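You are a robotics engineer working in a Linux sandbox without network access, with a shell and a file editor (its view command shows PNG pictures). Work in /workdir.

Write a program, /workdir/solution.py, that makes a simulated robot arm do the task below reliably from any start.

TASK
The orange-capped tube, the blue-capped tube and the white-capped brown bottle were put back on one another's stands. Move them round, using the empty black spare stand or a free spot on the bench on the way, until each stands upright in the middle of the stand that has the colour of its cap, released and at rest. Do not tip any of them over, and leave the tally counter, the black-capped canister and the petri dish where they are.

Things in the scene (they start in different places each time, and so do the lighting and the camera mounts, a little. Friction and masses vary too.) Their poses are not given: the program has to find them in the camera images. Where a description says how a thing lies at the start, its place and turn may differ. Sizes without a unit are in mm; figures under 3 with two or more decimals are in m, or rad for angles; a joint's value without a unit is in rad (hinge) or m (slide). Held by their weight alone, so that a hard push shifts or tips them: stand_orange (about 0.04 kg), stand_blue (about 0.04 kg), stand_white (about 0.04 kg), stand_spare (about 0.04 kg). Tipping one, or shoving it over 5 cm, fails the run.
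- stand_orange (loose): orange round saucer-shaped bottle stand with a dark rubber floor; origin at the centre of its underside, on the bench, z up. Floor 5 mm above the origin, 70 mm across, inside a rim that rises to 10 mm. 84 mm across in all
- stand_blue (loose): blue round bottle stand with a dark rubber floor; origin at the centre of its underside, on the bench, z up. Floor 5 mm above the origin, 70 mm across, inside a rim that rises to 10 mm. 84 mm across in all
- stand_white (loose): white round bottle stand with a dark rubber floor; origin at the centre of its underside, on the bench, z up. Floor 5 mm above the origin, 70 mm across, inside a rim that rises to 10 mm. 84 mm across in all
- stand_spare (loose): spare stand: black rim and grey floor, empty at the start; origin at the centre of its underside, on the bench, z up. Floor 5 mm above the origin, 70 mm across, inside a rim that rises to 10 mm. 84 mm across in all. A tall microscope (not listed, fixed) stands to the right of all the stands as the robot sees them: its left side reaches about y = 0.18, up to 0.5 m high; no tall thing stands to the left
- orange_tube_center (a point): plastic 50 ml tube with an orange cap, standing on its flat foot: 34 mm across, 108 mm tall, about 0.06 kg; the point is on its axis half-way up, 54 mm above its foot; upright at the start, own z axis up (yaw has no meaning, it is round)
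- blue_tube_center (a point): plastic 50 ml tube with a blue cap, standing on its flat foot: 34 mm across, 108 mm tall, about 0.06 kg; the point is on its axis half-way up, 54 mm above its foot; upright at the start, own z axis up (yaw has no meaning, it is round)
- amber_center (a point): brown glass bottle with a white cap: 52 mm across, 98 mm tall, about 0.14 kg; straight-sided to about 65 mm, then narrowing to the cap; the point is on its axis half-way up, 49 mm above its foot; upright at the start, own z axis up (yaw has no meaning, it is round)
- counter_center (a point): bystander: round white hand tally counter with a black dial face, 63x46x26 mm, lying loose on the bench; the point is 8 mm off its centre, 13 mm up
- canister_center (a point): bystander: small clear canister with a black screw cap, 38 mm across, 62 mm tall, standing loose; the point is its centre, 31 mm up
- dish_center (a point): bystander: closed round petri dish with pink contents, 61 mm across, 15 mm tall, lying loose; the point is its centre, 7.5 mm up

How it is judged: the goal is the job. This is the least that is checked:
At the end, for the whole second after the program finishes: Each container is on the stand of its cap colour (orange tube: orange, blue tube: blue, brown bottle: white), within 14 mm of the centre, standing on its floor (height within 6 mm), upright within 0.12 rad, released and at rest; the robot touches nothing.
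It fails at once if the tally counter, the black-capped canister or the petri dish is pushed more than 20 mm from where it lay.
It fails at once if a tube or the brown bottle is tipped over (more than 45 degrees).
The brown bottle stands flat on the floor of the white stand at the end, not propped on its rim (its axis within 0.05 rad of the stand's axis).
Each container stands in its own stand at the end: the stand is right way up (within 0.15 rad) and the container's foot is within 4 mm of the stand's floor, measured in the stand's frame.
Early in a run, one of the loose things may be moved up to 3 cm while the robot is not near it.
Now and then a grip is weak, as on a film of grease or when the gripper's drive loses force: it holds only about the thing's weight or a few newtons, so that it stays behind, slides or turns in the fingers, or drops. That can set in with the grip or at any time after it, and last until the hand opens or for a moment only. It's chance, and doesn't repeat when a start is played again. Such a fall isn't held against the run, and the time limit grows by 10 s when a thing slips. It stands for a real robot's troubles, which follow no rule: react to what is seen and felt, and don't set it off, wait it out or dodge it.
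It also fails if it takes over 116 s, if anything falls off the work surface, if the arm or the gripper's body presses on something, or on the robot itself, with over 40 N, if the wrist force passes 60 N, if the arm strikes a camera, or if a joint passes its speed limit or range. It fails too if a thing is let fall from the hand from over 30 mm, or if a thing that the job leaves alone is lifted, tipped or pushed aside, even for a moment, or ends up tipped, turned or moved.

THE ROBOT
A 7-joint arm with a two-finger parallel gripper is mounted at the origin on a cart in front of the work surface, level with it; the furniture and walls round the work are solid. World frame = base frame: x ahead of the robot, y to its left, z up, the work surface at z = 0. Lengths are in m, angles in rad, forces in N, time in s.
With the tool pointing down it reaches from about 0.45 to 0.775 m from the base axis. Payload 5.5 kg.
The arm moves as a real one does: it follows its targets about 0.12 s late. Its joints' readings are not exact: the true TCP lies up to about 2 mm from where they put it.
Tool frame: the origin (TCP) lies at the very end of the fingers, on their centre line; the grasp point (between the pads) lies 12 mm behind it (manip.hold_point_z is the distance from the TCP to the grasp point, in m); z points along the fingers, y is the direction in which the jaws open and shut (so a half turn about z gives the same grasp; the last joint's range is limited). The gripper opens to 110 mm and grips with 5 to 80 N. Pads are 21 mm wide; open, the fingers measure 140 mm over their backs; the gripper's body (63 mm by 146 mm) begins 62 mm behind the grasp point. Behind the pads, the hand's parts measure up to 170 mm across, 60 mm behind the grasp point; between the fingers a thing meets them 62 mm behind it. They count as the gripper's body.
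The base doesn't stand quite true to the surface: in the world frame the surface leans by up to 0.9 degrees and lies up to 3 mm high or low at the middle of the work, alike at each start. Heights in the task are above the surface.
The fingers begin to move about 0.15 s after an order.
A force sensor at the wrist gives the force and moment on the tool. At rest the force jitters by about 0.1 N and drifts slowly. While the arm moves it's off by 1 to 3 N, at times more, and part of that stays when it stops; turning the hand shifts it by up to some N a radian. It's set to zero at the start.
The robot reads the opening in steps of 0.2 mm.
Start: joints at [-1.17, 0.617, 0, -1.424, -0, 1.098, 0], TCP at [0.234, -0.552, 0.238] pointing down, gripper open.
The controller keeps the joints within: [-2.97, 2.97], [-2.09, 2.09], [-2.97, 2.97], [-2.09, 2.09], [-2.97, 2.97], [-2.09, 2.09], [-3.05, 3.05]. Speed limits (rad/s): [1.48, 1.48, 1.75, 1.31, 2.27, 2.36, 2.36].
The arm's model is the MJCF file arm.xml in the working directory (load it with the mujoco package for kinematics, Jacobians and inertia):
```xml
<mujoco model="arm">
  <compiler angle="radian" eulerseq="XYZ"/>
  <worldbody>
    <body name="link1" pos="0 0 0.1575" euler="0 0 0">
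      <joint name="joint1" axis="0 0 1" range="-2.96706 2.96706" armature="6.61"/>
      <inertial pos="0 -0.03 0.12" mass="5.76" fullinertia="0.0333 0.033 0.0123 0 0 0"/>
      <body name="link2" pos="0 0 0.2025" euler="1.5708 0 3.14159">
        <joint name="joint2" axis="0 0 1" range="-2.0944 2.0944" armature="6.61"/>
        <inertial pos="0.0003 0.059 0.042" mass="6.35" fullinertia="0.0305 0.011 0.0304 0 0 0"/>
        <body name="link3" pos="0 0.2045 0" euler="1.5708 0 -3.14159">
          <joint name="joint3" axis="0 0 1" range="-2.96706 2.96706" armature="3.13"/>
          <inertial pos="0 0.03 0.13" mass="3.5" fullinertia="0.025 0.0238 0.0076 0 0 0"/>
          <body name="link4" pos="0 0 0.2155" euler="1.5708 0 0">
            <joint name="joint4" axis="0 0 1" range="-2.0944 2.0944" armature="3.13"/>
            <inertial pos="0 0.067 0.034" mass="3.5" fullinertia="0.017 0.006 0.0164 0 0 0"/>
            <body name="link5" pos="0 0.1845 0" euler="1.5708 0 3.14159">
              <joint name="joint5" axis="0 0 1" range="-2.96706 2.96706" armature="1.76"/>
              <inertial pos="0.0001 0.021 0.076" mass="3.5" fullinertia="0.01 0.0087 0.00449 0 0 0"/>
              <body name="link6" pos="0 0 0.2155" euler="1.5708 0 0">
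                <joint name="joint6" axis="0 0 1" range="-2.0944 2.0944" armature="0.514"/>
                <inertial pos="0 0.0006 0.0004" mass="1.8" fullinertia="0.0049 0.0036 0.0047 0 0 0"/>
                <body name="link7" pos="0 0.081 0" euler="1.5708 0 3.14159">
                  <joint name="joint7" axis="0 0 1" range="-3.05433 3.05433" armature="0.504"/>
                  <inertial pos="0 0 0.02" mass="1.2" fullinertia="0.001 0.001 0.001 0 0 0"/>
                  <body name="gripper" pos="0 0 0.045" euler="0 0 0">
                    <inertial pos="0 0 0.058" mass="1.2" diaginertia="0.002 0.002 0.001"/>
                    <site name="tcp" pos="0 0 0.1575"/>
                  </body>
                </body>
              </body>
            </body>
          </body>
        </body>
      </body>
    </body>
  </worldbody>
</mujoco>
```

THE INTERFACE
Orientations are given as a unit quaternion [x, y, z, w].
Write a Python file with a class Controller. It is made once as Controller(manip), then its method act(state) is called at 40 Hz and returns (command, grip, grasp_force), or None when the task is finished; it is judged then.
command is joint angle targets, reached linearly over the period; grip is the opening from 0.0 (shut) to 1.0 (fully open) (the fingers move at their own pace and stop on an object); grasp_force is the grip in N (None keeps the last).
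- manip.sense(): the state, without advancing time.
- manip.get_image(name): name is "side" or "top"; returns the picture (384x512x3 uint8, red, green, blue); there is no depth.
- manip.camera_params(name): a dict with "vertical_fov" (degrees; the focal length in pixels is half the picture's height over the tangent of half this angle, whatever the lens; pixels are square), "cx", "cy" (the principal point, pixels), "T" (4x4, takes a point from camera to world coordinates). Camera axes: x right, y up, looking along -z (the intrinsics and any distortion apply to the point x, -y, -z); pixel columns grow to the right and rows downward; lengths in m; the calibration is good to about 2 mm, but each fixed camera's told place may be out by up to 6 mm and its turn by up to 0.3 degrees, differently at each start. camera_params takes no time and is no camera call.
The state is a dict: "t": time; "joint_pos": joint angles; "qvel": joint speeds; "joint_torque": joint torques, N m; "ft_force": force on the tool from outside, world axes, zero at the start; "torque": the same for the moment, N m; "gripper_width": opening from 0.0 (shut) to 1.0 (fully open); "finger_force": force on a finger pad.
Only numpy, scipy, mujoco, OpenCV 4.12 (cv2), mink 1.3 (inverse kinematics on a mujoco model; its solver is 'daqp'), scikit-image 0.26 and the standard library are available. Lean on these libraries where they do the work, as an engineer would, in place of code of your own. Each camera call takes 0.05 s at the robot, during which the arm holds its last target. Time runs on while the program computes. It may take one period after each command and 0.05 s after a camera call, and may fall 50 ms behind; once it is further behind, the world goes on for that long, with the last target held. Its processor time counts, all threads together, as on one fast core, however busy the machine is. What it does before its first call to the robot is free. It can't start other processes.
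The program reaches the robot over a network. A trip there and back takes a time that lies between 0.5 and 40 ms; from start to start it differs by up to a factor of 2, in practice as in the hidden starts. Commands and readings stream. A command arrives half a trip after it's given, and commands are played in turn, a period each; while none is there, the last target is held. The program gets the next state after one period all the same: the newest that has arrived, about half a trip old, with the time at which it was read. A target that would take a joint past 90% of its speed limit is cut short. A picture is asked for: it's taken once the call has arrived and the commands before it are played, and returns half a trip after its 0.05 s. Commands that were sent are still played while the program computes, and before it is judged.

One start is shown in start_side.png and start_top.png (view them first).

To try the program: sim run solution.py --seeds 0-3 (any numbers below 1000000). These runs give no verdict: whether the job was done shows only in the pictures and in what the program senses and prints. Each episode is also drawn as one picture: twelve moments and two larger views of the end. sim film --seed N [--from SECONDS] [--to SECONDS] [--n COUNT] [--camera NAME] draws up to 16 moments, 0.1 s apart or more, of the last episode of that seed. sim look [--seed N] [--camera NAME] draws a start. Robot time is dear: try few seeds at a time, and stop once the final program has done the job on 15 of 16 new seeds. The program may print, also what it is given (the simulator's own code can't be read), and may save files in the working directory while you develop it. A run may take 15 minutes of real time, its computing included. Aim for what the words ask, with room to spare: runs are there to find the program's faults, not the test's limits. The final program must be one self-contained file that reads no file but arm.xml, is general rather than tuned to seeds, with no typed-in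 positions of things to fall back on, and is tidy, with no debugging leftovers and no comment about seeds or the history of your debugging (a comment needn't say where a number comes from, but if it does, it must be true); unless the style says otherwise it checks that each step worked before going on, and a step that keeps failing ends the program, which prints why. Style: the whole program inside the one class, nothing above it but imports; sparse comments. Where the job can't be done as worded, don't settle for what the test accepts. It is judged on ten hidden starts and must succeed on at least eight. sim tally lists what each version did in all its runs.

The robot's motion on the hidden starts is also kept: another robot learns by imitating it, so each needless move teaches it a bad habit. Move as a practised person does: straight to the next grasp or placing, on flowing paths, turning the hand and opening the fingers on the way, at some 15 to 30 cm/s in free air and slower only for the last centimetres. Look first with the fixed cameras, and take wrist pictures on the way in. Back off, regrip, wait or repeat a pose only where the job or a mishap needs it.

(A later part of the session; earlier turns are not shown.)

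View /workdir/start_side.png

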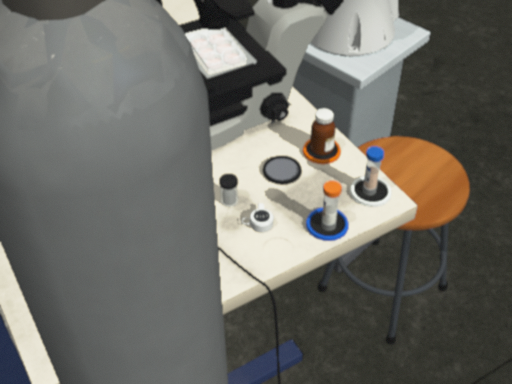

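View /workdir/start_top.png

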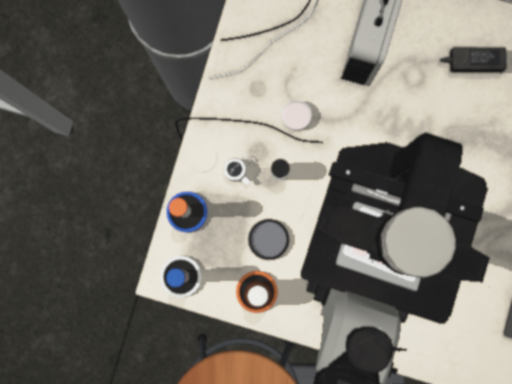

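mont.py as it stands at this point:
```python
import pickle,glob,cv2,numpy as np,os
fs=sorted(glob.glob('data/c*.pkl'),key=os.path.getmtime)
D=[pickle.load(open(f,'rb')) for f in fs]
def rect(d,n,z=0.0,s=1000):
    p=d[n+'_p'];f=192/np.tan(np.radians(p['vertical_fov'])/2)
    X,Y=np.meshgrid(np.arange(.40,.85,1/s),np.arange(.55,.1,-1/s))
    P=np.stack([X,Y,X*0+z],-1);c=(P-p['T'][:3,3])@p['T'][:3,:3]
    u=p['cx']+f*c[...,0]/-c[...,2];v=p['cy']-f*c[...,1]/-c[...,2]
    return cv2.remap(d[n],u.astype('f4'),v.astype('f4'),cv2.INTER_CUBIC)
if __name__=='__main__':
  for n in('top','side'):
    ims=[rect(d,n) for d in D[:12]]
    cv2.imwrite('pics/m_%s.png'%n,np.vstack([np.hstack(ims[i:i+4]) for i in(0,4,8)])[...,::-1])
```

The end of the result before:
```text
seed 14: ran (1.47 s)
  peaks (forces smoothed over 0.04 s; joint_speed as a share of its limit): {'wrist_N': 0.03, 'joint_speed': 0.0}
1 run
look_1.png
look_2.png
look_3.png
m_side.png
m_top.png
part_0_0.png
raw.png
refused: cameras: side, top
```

```bash
cd /workdir; cat > tri.py <<'E'
from mont import *
np.set_printoptions(precision=3,suppress=True)
def ray(p,u,v):
    f=192/np.tan(np.radians(p['vertical_fov'])/2)
    d=p['T'][:3,:3]@np.array([(u-p['cx'])/f,-(v-p['cy'])/f,-1]);return p['T'][:3,3],d/np.linalg.norm(d)
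def tri(d,a,b):
    o1,d1=ray(d['top_p'],*a);o2,d2=ray(d['side_p'],*b)
    t=np.linalg.lstsq(np.c_[d1,-d2],o2-o1,rcond=None)[0];return o1+t[0]*d1,o2+t[1]*d2
def at(p,uv,z):
    o,d=ray(p,*uv);return o+d*(z-o[2])/d[2]
d=D[0];k=1/1.8
print('stage',tri(d,(549*k,515*k),(531*k,147*k)))
print('port',tri(d,(678*k,643*k),(545*k,-25*k)))
for z in(.45,.5,.55):print('lamp',at(d['top_p'],(773*k,447*k),z),at(d['top_p'],(700*k,447*k),z))
print('stagefar',at(d['top_p'],(597*k,330*k),.19))
print('body',at(d['top_p'],(585*k,660*k),.2),at(d['top_p'],(585*k,685*k),.35))
for z in (.3,.35):print('eye',at(d['side_p'],(640*k,20*k),z))
im=np.hstack([D[i]['side'][90:260,220:420] for i in (0,10)])
cv2.imwrite('pics/z.png',cv2.resize(im,None,fx=4.5,fy=4.5,interpolation=cv2.INTER_CUBIC)[...,::-1])
E
python tri.py
```

View /workdir/pics/z.png

```text
stage (array([0.453, 0.179, 0.191]), array([0.449, 0.185, 0.191]))
port (array([0.348, 0.084, 0.321]), array([0.337, 0.097, 0.32 ]))
lamp [0.505 0.034 0.45 ] [0.505 0.089 0.45 ]
lamp [0.503 0.047 0.5  ] [0.502 0.099 0.5  ]
lamp [0.5   0.061 0.55 ] [0.5  0.11 0.55]
stagefar [0.631 0.131 0.19 ]
body [0.32  0.148 0.2  ] [0.318 0.165 0.35 ]
eye [0.312 0.214 0.3  ]
eye [0.381 0.267 0.35 ]
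```

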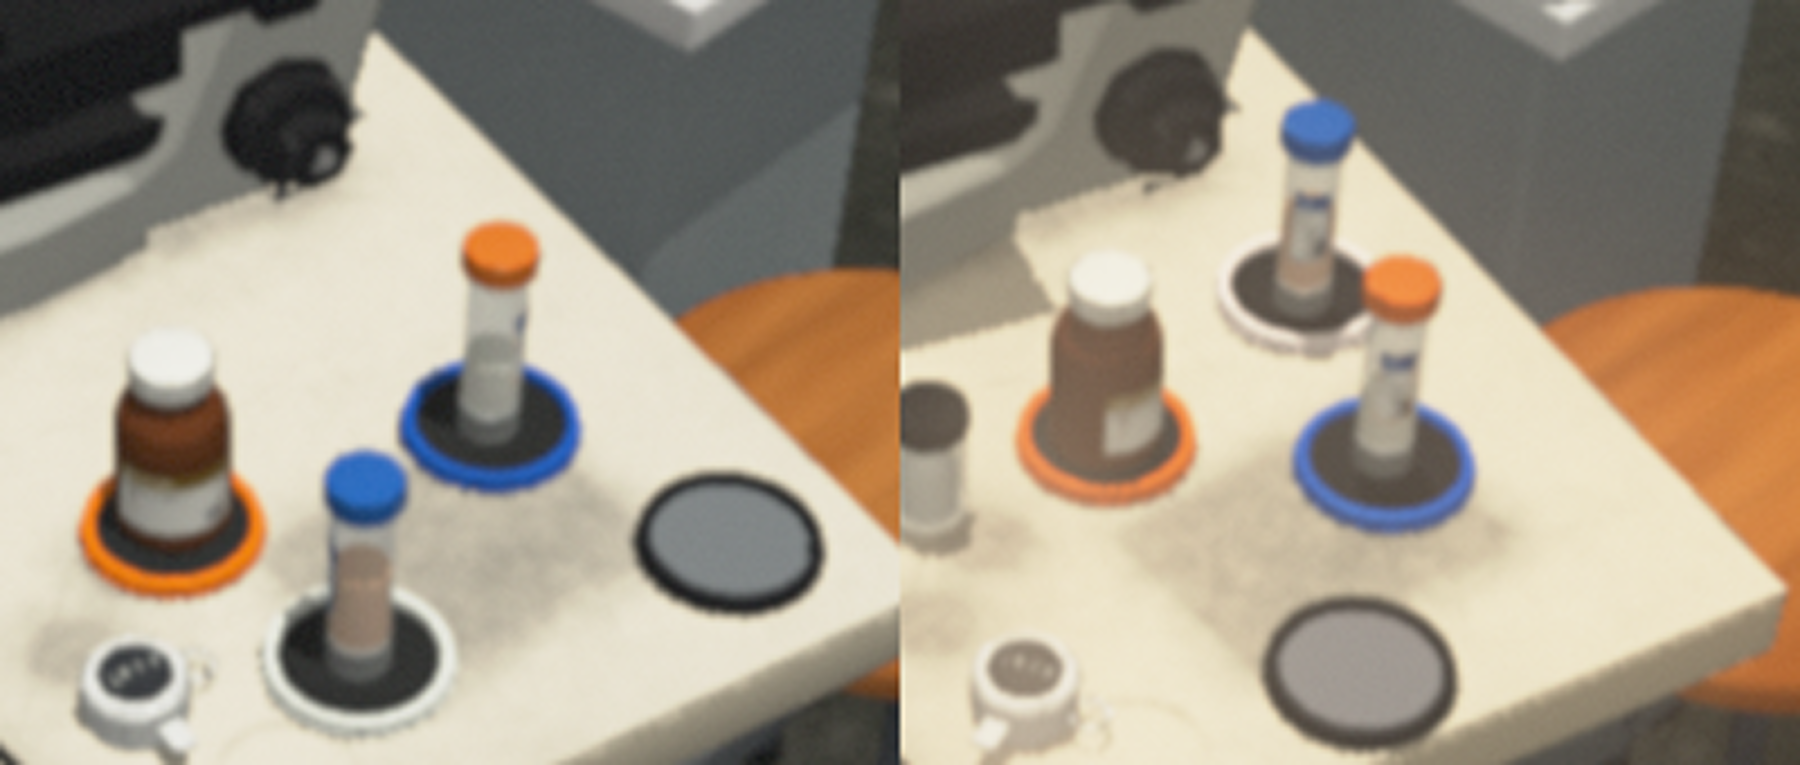

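```bash
cd /workdir; cat > vis.py <<'E'
import numpy as np, cv2, time
class V:
    HEIGHT={'orange':.108,'blue':.108,'white':.098}
    def view(self,img,p):
        img=img.astype(np.float32)
        flat=img[::4,::4].reshape(-1,3); lum=flat.sum(1)
        bench=np.median(flat[lum>np.percentile(lum,88)],0)
        r,g,b=cv2.split(img/bench.astype(np.float32))
        lo=np.minimum(np.minimum(r,g),b);hi=np.maximum(np.maximum(r,g),b)
        maps=dict(orange=(r-b)/.7*np.clip(r*2.5-1,0,1),blue=(b-r)/.55,white=lo,dark=1-hi)
        return dict(maps=maps,T=p['T'],f=img.shape[0]/2/np.tan(np.radians(p['vertical_fov'])/2),c=np.array([p['cx'],p['cy']]))
    def project(self,v,P):
        c=(P-v['T'][:3,3])@v['T'][:3,:3]
        return v['c']+v['f']*c[...,:2]*[1,-1]/-c[...,2:]
    def edges(self,item):
        kind,col=item
        if kind=='cap':
            h=self.HEIGHT[col]
            return [(col,.0185,h-.013,h-.001,1)] if col=='white' else [(col,.017,h-.012,h-.001,1)]
        if col=='spare': return [('dark',.042,.001,.009,1),('dark',.035,.009,.005,-1)]
        if col=='white': return [('white',.035,.009,.005,-1)]
        return [(col,.042,.001,.009,1),(col,.035,.009,.005,-1)]
    def score(self,v,item,xy):
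        a=np.linspace(0,2*np.pi,32,endpoint=False);n=np.c_[np.cos(a),np.sin(a)]
        mid=xy.mean(0);near=n@(v['T'][:2,3]-mid)>0
        tot=0
        E=self.edges(item)
        for f,r,zn,zf,sg in E:
            z=(zn+zf)/2
            base=self.project(v,np.c_[xy,np.full(len(xy),z)]).astype('f4')
            o=self.project(v,np.r_[mid,z]);s=[]
            for dr in(-.003,.003):
                d=(self.project(v,np.c_[mid+(r+sg*dr)*n,np.where(near,zn,zf)])-o).astype('f4')
                s.append(cv2.remap(v['maps'][f],base[:,None]+d,None,cv2.INTER_LINEAR))
            c=np.clip(np.maximum(s[0],0)-np.maximum(s[1],0),0,1)
            tot=tot+c.mean(1)/len(E)
        return tot
    def find(self,v,item,c,half):
        c=np.array(c,float)
        for h,st in((half,.003),(.003,.0005)):
            g=np.arange(-h,h+st/2,st);xy=c+np.stack(np.meshgrid(g,g),-1).reshape(-1,2)
            s=self.score(v,item,xy);c=xy[s.argmax()]
        return c,s.max()
if __name__=='__main__':
    from mont import D
    np.set_printoptions(precision=1,suppress=True,linewidth=200)
    o=V();A=[]
    items=[('stand',c) for c in('orange','blue','white','spare')]+[('cap',c) for c in('orange','blue','white')]
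    for d in D:
        t0=time.time();t=o.view(d['top'],d['top_p']);s=o.view(d['side'],d['side_p']);R=[];l=''
        for it in items:
            c,q=o.find(t,it,(.55,.38),.2);c2,q2=o.find(s,it,c,.04);R.append(np.r_[c,c2]*1e3)
            l+='%s %.2f/%.2f %s|'%(np.round(c*1e3).astype(int),q,q2,(c2-c)*1e3)
        print(l,'%.2f'%(time.time()-t0));A.append(R)
    A=np.array(A);d=A[...,2:]-A[...,:2];print(np.median(d,0).T,d.std(0).T);d-=np.median(d,1)[:,None];print(np.median(d,0).T,d.std(0).T)
    print(np.hstack([A[:,4,:2]-A[:,1,:2],A[:,5,:2]-A[:,2,:2],A[:,6,:2]-A[:,0,:2]]))
E
python vis.py
```

```text
[621 240] 0.67/0.64 [-6.  4.]|[473 297] 0.81/0.64 [-4.  4.]|[621 352] 0.62/0.53 [-6.5  3.5]|[456 420] 0.46/0.40 [-2.5  6. ]|[472 297] 0.84/0.51 [-5.   2.5]|[619 352] 0.94/0.71 [-8.   1.5]|[617 237] 0.72/0.14 [-9.   1.5]| 0.23
[400 280] 0.68/0.58 [ 2. -8.]|[448 411] 0.84/0.67 [ 4. -7.]|[534 221] 0.59/0.46 [  0.5 -10. ]|[578 401] 0.42/0.43 [ 5.  -7.5]|[444 412] 0.80/0.45 [ -8.5 -16.5]|[533 225] 0.95/0.71 [ -0.5 -11.5]|[399 282] 0.75/0.40 [ -1.5 -11. ]| 0.19
[652 259] 0.58/0.61 [5.5 6. ]|[450 417] 0.70/0.53 [10.  6.]|[584 408] 0.59/0.52 [6.  5.5]|[400 297] 0.43/0.32 [13.  10.5]|[448 421] 0.78/0.28 [8. 3.]|[583 405] 0.86/0.79 [4.  2.5]|[653 259] 0.64/0.16 [1.5 4.5]| 0.20
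[494 250] 0.79/0.64 [-2.5  3.5]|[456 400] 0.77/0.65 [0.5 6. ]|[578 399] 0.65/0.56 [-1.  4.]|[390 290] 0.44/0.37 [1. 7.]|[452 401] 0.86/0.46 [-11.  -3.]|[576 399] 0.97/0.71 [-3.5  1.5]|[492 253] 0.77/0.19 [-18.5  41. ]| 0.19
[586 405] 0.62/0.57 [-0.5 -1.5]|[443 410] 0.81/0.66 [ 1.5 -1.5]|[486 257] 0.60/0.51 [ 0.  -2.5]|[597 232] 0.46/0.37 [ 2.5 -1. ]|[442 414] 0.72/0.42 [-11.5  -9. ]|[487 258] 0.98/0.55 [-1. -3.]|[583 408] 0.62/0.20 [-12.5 -10.5]| 0.19
[485 268] 0.67/0.50 [ 8.  -4.5]|[429 369] 0.78/0.59 [ 8.  -3.5]|[574 409] 0.60/0.49 [ 6.  -4.5]|[627 226] 0.45/0.35 [ 8.5 -3. ]|[430 372] 0.77/0.48 [ 5.  -6.5]|[574 407] 0.94/0.62 [ 4.5 -6. ]|[486 265] 0.70/0.11 [ -6.  -15.5]| 0.18
[453 397] 0.60/0.61 [ 4.  10.5]|[609 275] 0.72/0.70 [1. 9.]|[569 409] 0.52/0.55 [2.5 9.5]|[402 295] 0.43/0.35 [ 6.  13.5]|[609 274] 0.64/0.55 [-1.5  7. ]|[569 409] 0.87/0.74 [0.5 6.5]|[451 403] 0.58/0.43 [0.5 7.5]| 0.18
[459 411] 0.65/0.52 [-1.   1.5]|[539 255] 0.90/0.64 [-3. -1.]|[405 307] 0.61/0.43 [-2.   0.5]|[576 401] 0.43/0.36 [-0.5  1. ]|[534 254] 0.75/0.39 [-4.  -1.5]|[400 306] 0.99/0.52 [-3.5 -1.5]|[461 412] 0.67/0.30 [-5.  -2.5]| 0.19
[454 401] 0.64/0.55 [-4.  -5.5]|[526 289] 0.74/0.52 [-6.  -7.5]|[572 395] 0.59/0.47 [-5.5 -7.5]|[395 307] 0.48/0.25 [-3.5 -5. ]|[527 290] 0.75/0.44 [-8.5 -9.5]|[570 397] 0.94/0.53 [-7.5 -8.5]|[454 402] 0.69/0.36 [-9.5 -9.5]| 0.18
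[413 228] 0.62/0.40 [-0.5  2. ]|[527 310] 0.75/0.48 [-2.  3.]|[576 411] 0.58/0.47 [-3.5  1.5]|[446 413] 0.48/0.34 [1.  3.5]|[528 309] 0.76/0.46 [-5.  -0.5]|[574 407] 0.96/0.55 [-4.  -0.5]|[412 230] 0.70/0.27 [-4.  0.]| 0.19
[563 234] 0.65/0.48 [-1.  3.]|[481 331] 0.82/0.62 [0. 4.]|[423 224] 0.56/0.33 [-1.5  3.5]|[582 409] 0.35/0.35 [0.5 5. ]|[478 328] 0.75/0.51 [-2.5  2. ]|[425 227] 0.87/0.57 [-3.  2.]|[564 234] 0.64/0.17 [-20.  42.]| 0.19
[445 402] 0.59/0.62 [14.5 -3. ]|[383 299] 0.83/0.58 [15.5 -2.5]|[499 253] 0.59/0.43 [14. -4.]|[575 396] 0.38/0.32 [16. -2.]|[381 298] 0.78/0.82 [11.5 -6. ]|[498 253] 0.89/0.67 [11. -7.]|[448 402] 0.72/0.56 [ 9.5 -7. ]| 0.19
[591 338] 0.71/0.68 [-13.  -6.]|[463 409] 0.81/0.73 [-12.   -4.5]|[526 241] 0.61/0.39 [-14.   -6.5]|[411 307] 0.43/0.37 [-11.  -4.]|[465 407] 0.79/0.44 [-24.5 -15.5]|[527 239] 0.90/0.66 [-15.5  -9. ]|[591 339] 0.64/0.30 [-17. -10.]| 0.18
[644 210] 0.65/0.44 [-2.5 -8.5]|[588 322] 0.86/0.75 [-2. -6.]|[499 410] 0.61/0.56 [-2.5 -6.5]|[403 309] 0.43/0.29 [ 1.  -4.5]|[586 323] 0.76/0.49 [-13.5 -15.5]|[495 414] 0.94/0.65 [-4.  -7.5]|[645 214] 0.62/0.20 [-33.5  15.5]| 0.19
[522 272] 0.66/0.52 [ 9. -9.]|[462 408] 0.84/0.65 [10. -8.]|[406 304] 0.63/0.49 [ 9. -9.]|[581 413] 0.38/0.41 [ 9.5 -8.5]|[464 413] 0.80/0.49 [ -2.5 -16.5]|[404 305] 0.96/0.68 [  6. -11.]|[520 268] 0.75/0.15 [ 8. 44.]| 0.19
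[[-0.5  0.5 -1.   1.  -5.  -3.  -6. ]
 [-1.5 -1.5 -2.5 -1.  -6.  -3.   0. ]] [[ 6.5  6.9  6.6  6.6  8.6  6.2 11. ]
 [ 5.7  5.4  5.7  6.4  7.6  5.4 19.8]]
[[ 0.5  1.5  0.   3.  -2.5 -1.5 -3.5]
 [ 0.5  1.   0.   2.  -2.  -2.  -1.5]] [[ 1.1  1.2  0.6  1.5  4.7  0.8  8.4]
 [ 1.1  0.8  0.4  1.1  3.   0.8 19.1]]
[[-1.  -0.5 -2.   0.  -4.  -2.5]
 [-4.   1.  -1.   4.  -1.   2. ]
 [-1.5  4.  -1.  -2.5  1.   0. ]
 [-3.5  1.  -2.   0.  -2.5  3. ]
 [-1.   4.   1.5  1.5 -2.5  3. ]
 [ 0.5  3.5  0.5 -2.   1.  -2.5]
 [-0.5 -1.5  0.5  0.  -1.5  5.5]
 [-5.5 -0.5 -5.5 -1.   1.5  1. ]
 [ 1.   1.5 -2.5  2.   0.   1. ]
 [ 0.5 -1.  -2.5 -4.  -1.   2. ]
 [-3.  -3.   1.5  3.   1.5  0. ]
 [-2.5 -1.5 -0.5  0.5  2.5  0.5]
 [ 2.  -1.5  1.5 -1.5  0.5  1. ]
 [-2.   1.  -3.5  4.   1.   3.5]
 [ 1.5  4.5 -1.5  1.  -2.  -3.5]]
```

```bash
cd /workdir; cat > mot.py <<'E'
import mujoco, mink
from scipy.spatial.transform import Rotation
class M:
    DT=0.025
    def setup(self):
        self.model=mujoco.MjModel.from_xml_path('arm.xml')
        self.config=mink.Configuration(self.model)
        self.data=mujoco.MjData(self.model)
        self.reach=mink.FrameTask('tcp','site',1.0,0.5)
        self.posture=mink.PostureTask(self.model,cost=[0,0,0.02,0,0,0,0])
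        self.posture.set_target(np.zeros(7))
    def fk(self,q):
        self.data.qpos[:]=q; mujoco.mj_kinematics(self.model,self.data)
        return self.data.site_xpos[0].copy(),self.data.site_xmat[0].reshape(3,3).copy()
    def command(self,p=None,R=None):
        if p is not None:
            self.p,self.R=p,R
            self.reach.set_target(mink.SE3.from_rotation_and_translation(mink.SO3.from_matrix(R),p))
            for _ in range(2):
                v=mink.solve_ik(self.config,[self.reach,self.posture],self.DT,'daqp',damping=1e-6)
                self.config.integrate_inplace(v,self.DT)
        return self.config.q.copy(),self.opening/0.11,self.force
    def wait(self,t):
        for _ in range(round(t/self.DT)): yield self.command()
    def move(self,pts,R=None,v=0.28,blend=0.3):
        P=[self.p]+[np.array(p,float) for p in pts];out=[P[0][None]];u=np.linspace(0,1,30)[:,None]
        for a,b,c in zip(P,P[1:],P[2:]):
            a=b+(a-b)*min(.5,blend/np.linalg.norm(a-b));c=b+(c-b)*min(.5,blend/np.linalg.norm(c-b))
            out.append((1-u)**2*a+2*u*(1-u)*b+u*u*c)
        P=np.vstack(out+[P[-1][None]]);s=np.r_[0,np.cumsum(np.linalg.norm(np.diff(P,axis=0),axis=1))]
        L=s[-1];T=L/v+0.5;n=int(T/self.DT);t=np.arange(n+1)/n*T
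        w=np.minimum(1,np.minimum(t,T-t)/0.5);w=np.cumsum(w);w/=w[-1]
        R0=self.R;rv=np.zeros(3) if R is None else Rotation.from_matrix(R@R0.T).as_rotvec()
        for k in w:
            yield self.command(np.array([np.interp(k*L,s,P[:,i]) for i in range(3)]),Rotation.from_rotvec(rv*k).as_matrix()@R0)
E
cat > probe_main.py <<'E'
import pickle
class Controller(V,M):
    def __init__(s,m):
        s.m=m;s.setup();s.g=s.run();s.log=[];s.pics=[]
    def act(s,st):
        s.st=st;c=next(s.g,None)
        s.log.append((st,c))
        if c is None: pickle.dump((s.log,s.pics),open('data/probe.pkl','wb'))
        return c
    def snap(s,tag):
        d={'tag':tag,'st':s.st}
        for n in('top','side'): d[n]=s.m.get_image(n);d[n+'_p']=s.m.camera_params(n)
        s.pics.append(d);return d
    def run(s):
        s.config.update(s.st['joint_pos']);s.p,s.R=s.fk(s.st['joint_pos']);s.opening=.11;s.force=15
        print(s.R)
        d=s.snap('start');t=s.view(d['top'],d['top_p']);sd=s.view(d['side'],d['side_p'])
        a=s.find(t,('stand','blue'),(.55,.38),.2)[0];off=(s.find(sd,('stand','blue'),a,.04)[0]-a)/2
        R=np.array([[0,1,0],[1,0,0],[0,0,-1.]])
        if (R*s.R).sum()<(R*[-1,-1,1]*s.R).sum():R=R*[-1,-1,1]
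        s.opening=.08
        yield from s.move([(.27,-.35,.55),(.40,0,.57)],R)
        d=s.snap('mid');t=s.view(d['top'],d['top_p'])
        P={c:s.find(t,('cap',c),(.55,.38),.2)[0]+off for c in('blue','white')};print(P)
        yield from s.move([(.40,.3,.55),(*P['blue'],.3),(*P['blue'],.2)])
        for z in(.2,.14,.105):
            if z<.2:yield from s.move([(*P['blue'],z)])
            yield from s.wait(.4);s.snap('z%g'%z)
        for c,zs in(('blue',(.105,.085,.075,.065)),('white',(.09,.045))):
            if c=='white':
                s.opening=.09
                yield from s.move([(*P['blue'],.2),(*P[c],.2),(*P[c],.14)]);yield from s.wait(.3);s.snap('w')
            for z in zs:
                if abs(s.p[2]-z)>.001:yield from s.move([(*P[c],z)])
                yield from s.wait(.2);o=s.opening;s.opening=0
                yield from s.wait(1.1);print(c,z,s.st['gripper_width']*110,s.st['finger_force'],s.st['ft_force']);s.snap(c+str(z));s.opening=o
                yield from s.wait(.7)
        yield from s.move([(*P[c],.2)])
        yield from s.wait(.3);s.snap('end')
E
(sed '/^if __name__/,$d' vis.py; cat mot.py probe_main.py) > probe.py; sim run probe.py --seeds 0; ls pics
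```

```text
seed 0: stopped at 25.21 s: the arm or the gripper's body pressed on something with over 40 N (arm wrist1 on microscope_c3) (25.21 s, 0.06 s of it while the program computed)
  peaks (forces smoothed over 0.04 s; joint_speed as a share of its limit): {'wrist_N': 4.02, 'joint_speed': 0.5}
  printed:
    [[-3.90146474e-01  9.20752589e-01  6.31257560e-04]
     [ 9.20751408e-01  3.90146984e-01 -1.47481339e-03]
     [-1.60422148e-03  5.83804388e-06 -9.99998713e-01]]
    {'blue': array([0.6165, 0.354 ]), 'white': array([0.6145, 0.239 ])}
    blue 0.105 32.98606334841629 14.991497984156013 [ 1.69231217 -0.6064531  -0.09057444]
    blue 0.085 33.28868778280544 4.850966995727504 [ 1.60255436 -0.52126944 -0.02030823]
    blue 0.075 32.68343891402715 14.99968524482938 [ 1.82966167 -0.70556093 -0.02524913]
    blue 0.065 32.53212669683258 2.4254749591136715 [ 1.61958742 -0.60722265 -0.12471265]
    white 0.09 39.79511312217195 14.792619112777174 [ 1.65590839 -0.71191411 -0.38364606]
seed 0 drawn, picture: /workdir/pics/film_16_0.png
1 run
film_16_0.png
look_1.png
look_2.png
look_3.png
m_side.png
m_top.png
part_0_0.png
raw.png
z.png
```

View /workdir/pics/film_16_0.png

```bash
cd /workdir; sim film --seed 0 --from 22 --to 25.2 --n 4 --camera top
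```

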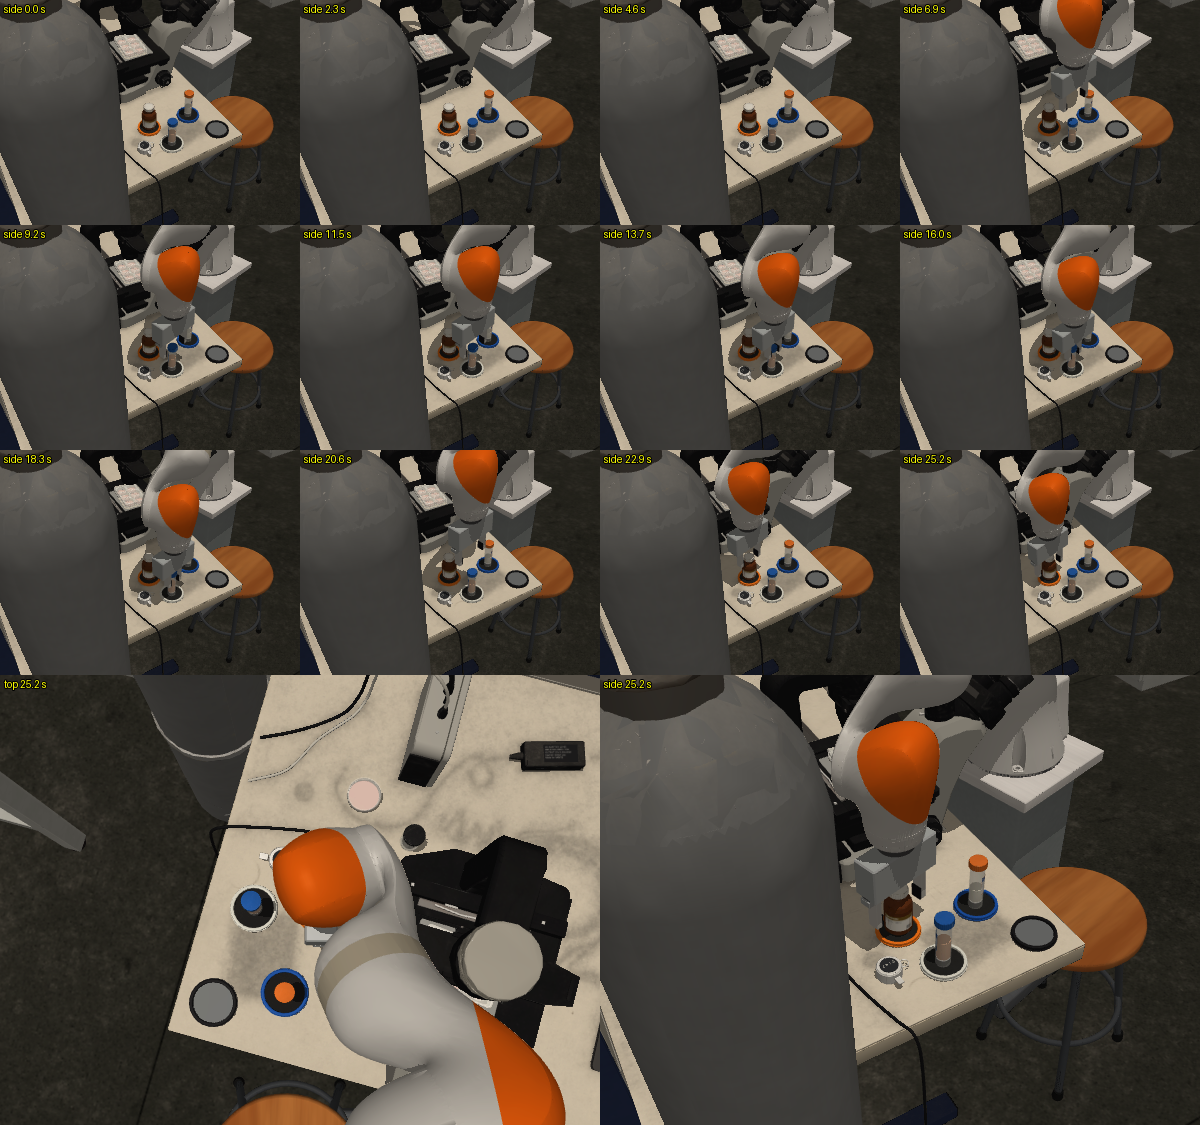

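```text
picture: /workdir/pics/part_1_0.png
```

```bash
cd /workdir; cat > clr.py <<'E'
import numpy as np
from mot import *
np.set_printoptions(precision=2,suppress=True)
m=M();m.setup();m.opening=0;m.force=0
q0=np.array([-1.17,0.617,0,-1.424,0,1.098,0])
def clear(q):
    m.fk(q);d=m.data;el=d.body('link4').xpos;w=d.body('link6').xpos;sh=d.body('link2').xpos
    ax=d.body('link6').xmat.reshape(3,3)[:,2]
    S=[(el+(w-el)*t,.07) for t in np.linspace(0,1,9)]+[(sh+(el-sh)*t,.08) for t in np.linspace(0,1,9)]
    S+=[(w+(el-w)*t+ax*.055*SG,.055) for t in(0,.15,.3)]+[(d.body('gripper').xpos,.05)]
    lo=np.array([.25,-.2,0]);hi=np.array([.7,.18,.5])
    c=[np.linalg.norm(p-np.clip(p,lo,hi))-r for p,r in S];return min(c),int(np.argmin(c))
m.fk(np.array([.4,.8,0,-1.3,0,1,0]));SG=-np.sign(m.data.body('link6').xmat.reshape(3,3)[1,2])
if __name__=='__main__':
 for q3,top in((0,0),(-.4,.3),(-.6,.3),(-.8,.3),(-.6,.28)):
  print('q3',q3,top)
  for p in((.6145,.239,.07),(.645,.21,.05),(.53,.22,.05),(.41,.225,.05),(.38,.3,.05),(.62,.3,.05),(.59,.41,.05),(.45,.42,.05)):
    m.posture.set_target(np.array([0,0,q3,0,0,0,0]));m.config.update(np.array([.5,.6,q3,-1.4,0,1.1,-1]))
    R=Rotation.from_rotvec([-np.arcsin(np.clip((top-p[1])/.2835,0,1)),0,0]).as_matrix()@np.array([[0,1,0],[1,0,0],[0,0,-1.]])
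    for _ in range(40):q=m.command(np.array(p),R)[0]
    print(p,q,'%.3f %d'%clear(q),'err %.4f'%np.linalg.norm(m.fk(q)[0]-p),m.data.body('link4').xpos)
E
python clr.py
```

```text
Traceback (most recent call last):
  File "/workdir/clr.py", line 4, in <module>
    m=M();m.setup();m.opening=0;m.force=0
          ~~~~~~~^^
  File "/workdir/mot.py", line 11, in setup
    self.posture.set_target(np.zeros(7))
                            ^^
NameError: name 'np' is not defined
```

```bash
cd /workdir; sed -i '1i import numpy as np' mot.py; python clr.py
```

```text
q3 0 0
(0.6145, 0.239, 0.07) [ 0.37  0.96 -0.   -1.27 -0.    0.91  1.94] -0.068 4 err 0.0000 [0.32 0.12 0.6 ]
(0.645, 0.21, 0.05) [ 0.31  1.03 -0.   -1.19 -0.    0.92  1.89] -0.070 3 err 0.0000 [0.34 0.11 0.58]
(0.53, 0.22, 0.05) [ 0.39  0.85  0.   -1.59 -0.    0.7   1.96] -0.070 4 err 0.0000 [0.29 0.12 0.64]
(0.41, 0.225, 0.05) [ 0.5   0.7   0.   -1.93 -0.    0.52  2.07] -0.063 4 err 0.0000 [0.24 0.13 0.68]
(0.38, 0.3, 0.05) [ 0.67  0.72 -0.   -1.88 -0.    0.54  2.24] -0.017 20 err 0.0000 [0.22 0.17 0.68]
(0.62, 0.3, 0.05) [ 0.45  1.05  0.   -1.15 -0.    0.94  2.02] -0.063 15 err 0.0000 [0.33 0.16 0.57]
(0.59, 0.41, 0.05) [ 0.61  1.12  0.   -1.    0.    1.02  2.18] -0.063 15 err 0.0000 [0.31 0.22 0.54]
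(0.45, 0.42, 0.05) [ 0.75  0.91 -0.   -1.44 -0.    0.79  2.32] 0.005 15 err 0.0000 [0.24 0.23 0.62]
q3 -0.4 0.3
(0.6145, 0.239, 0.07) [ 0.67  1.06 -0.4  -1.17  0.17  1.05  1.92] -0.043 15 err 0.0000 [0.29 0.23 0.57]
(0.645, 0.21, 0.05) [ 0.62  1.16 -0.4  -1.04  0.08  1.12  1.96] -0.064 15 err 0.0000 [0.31 0.23 0.53]
(0.53, 0.22, 0.05) [ 0.77  0.97 -0.4  -1.46  0.1   0.9   2.02] -0.005 15 err 0.0000 [0.25 0.24 0.6 ]
(0.41, 0.225, 0.05) [ 0.93  0.82 -0.4  -1.8   0.11  0.73  2.11] 0.003 20 err 0.0000 [0.18 0.25 0.65]
(0.38, 0.3, 0.05) [ 0.98  0.76 -0.4  -1.88  0.5   0.6   1.83] -0.006 20 err 0.0000 [0.16 0.24 0.66]
(0.62, 0.3, 0.05) [ 0.66  1.09 -0.4  -1.15  0.43  0.99  1.79] -0.050 15 err 0.0000 [0.29 0.23 0.55]
(0.59, 0.41, 0.05) [ 0.79  1.15 -0.4  -1.    0.42  1.06  1.98] -0.026 15 err 0.0000 [0.27 0.27 0.53]
(0.45, 0.42, 0.05) [ 1.    0.96 -0.4  -1.44  0.44  0.83  2.03] 0.045 15 err 0.0000 [0.18 0.29 0.6 ]
q3 -0.6 0.3
(0.6145, 0.239, 0.07) [ 0.76  1.11 -0.6  -1.17  0.38  1.08  1.81] -0.031 15 err 0.0000 [0.27 0.26 0.55]
(0.645, 0.21, 0.05) [ 0.71  1.2  -0.6  -1.04  0.29  1.14  1.86] -0.050 15 err 0.0000 [0.3  0.26 0.51]
(0.53, 0.22, 0.05) [ 0.89  1.02 -0.6  -1.46  0.32  0.92  1.87] 0.008 20 err 0.0000 [0.22 0.28 0.58]
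(0.41, 0.225, 0.05) [ 1.08  0.88 -0.6  -1.8   0.34  0.76  1.93] 0.011 20 err 0.0000 [0.15 0.28 0.63]
(0.38, 0.3, 0.05) [ 1.13  0.82 -0.6  -1.88  0.72  0.67  1.66] 0.004 20 err 0.0000 [0.13 0.28 0.65]
(0.62, 0.3, 0.05) [ 0.75  1.14 -0.6  -1.15  0.64  1.04  1.68] -0.035 15 err 0.0000 [0.28 0.26 0.54]
(0.59, 0.41, 0.05) [ 0.88  1.2  -0.6  -1.    0.63  1.1   1.88] -0.003 15 err 0.0000 [0.25 0.3  0.51]
(0.45, 0.42, 0.05) [ 1.12  1.01 -0.6  -1.44  0.66  0.9   1.89] 0.070 15 err 0.0000 [0.15 0.32 0.58]
q3 -0.8 0.3
(0.6145, 0.239, 0.07) [ 0.85  1.17 -0.8  -1.17  0.59  1.13  1.7 ] -0.010 15 err 0.0000 [0.26 0.29 0.52]
(0.645, 0.21, 0.05) [ 0.79  1.27 -0.8  -1.04  0.5   1.18  1.76] -0.029 15 err 0.0000 [0.28 0.28 0.49]
(0.53, 0.22, 0.05) [ 1.    1.1  -0.8  -1.46  0.55  0.98  1.72] 0.013 18 err 0.0000 [0.2  0.32 0.55]
(0.41, 0.225, 0.05) [ 1.21  0.97 -0.8  -1.8   0.58  0.82  1.74] 0.013 18 err 0.0000 [0.12 0.32 0.6 ]
(0.38, 0.3, 0.05) [ 1.27  0.91 -0.8  -1.88  0.94  0.78  1.51] 0.010 18 err 0.0000 [0.1  0.32 0.62]
(0.62, 0.3, 0.05) [ 0.84  1.2  -0.8  -1.15  0.84  1.11  1.59] -0.014 15 err 0.0000 [0.26 0.29 0.51]
(0.59, 0.41, 0.05) [ 0.95  1.26 -0.8  -1.    0.83  1.17  1.8 ] 0.019 15 err 0.0000 [0.23 0.32 0.49]
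(0.45, 0.42, 0.05) [ 1.23  1.09 -0.8  -1.44  0.87  0.99  1.78] 0.097 14 err 0.0000 [0.12 0.35 0.55]
q3 -0.6 0.28
(0.6145, 0.239, 0.07) [ 0.75  1.08 -0.6  -1.21  0.45  1.05  1.74] -0.033 15 err 0.0000 [0.27 0.25 0.56]
(0.645, 0.21, 0.05) [ 0.7   1.18 -0.6  -1.08  0.36  1.1   1.79] -0.052 15 err 0.0000 [0.3  0.25 0.52]
(0.53, 0.22, 0.05) [ 0.87  1.   -0.6  -1.5   0.4   0.89  1.78] -0.011 20 err 0.0000 [0.23 0.27 0.59]
(0.41, 0.225, 0.05) [ 1.05  0.85 -0.6  -1.84  0.43  0.71  1.82] -0.009 20 err 0.0000 [0.16 0.27 0.64]
(0.38, 0.3, 0.05) [ 1.13  0.82 -0.6  -1.88  0.72  0.67  1.66] 0.004 20 err 0.0000 [0.13 0.28 0.65]
(0.62, 0.3, 0.05) [ 0.75  1.14 -0.6  -1.15  0.64  1.04  1.68] -0.035 15 err 0.0000 [0.28 0.26 0.54]
(0.59, 0.41, 0.05) [ 0.88  1.2  -0.6  -1.    0.63  1.1   1.88] -0.003 15 err 0.0000 [0.25 0.3  0.51]
(0.45, 0.42, 0.05) [ 1.12  1.01 -0.6  -1.44  0.66  0.9   1.89] 0.070 15 err 0.0000 [0.15 0.32 0.58]
```

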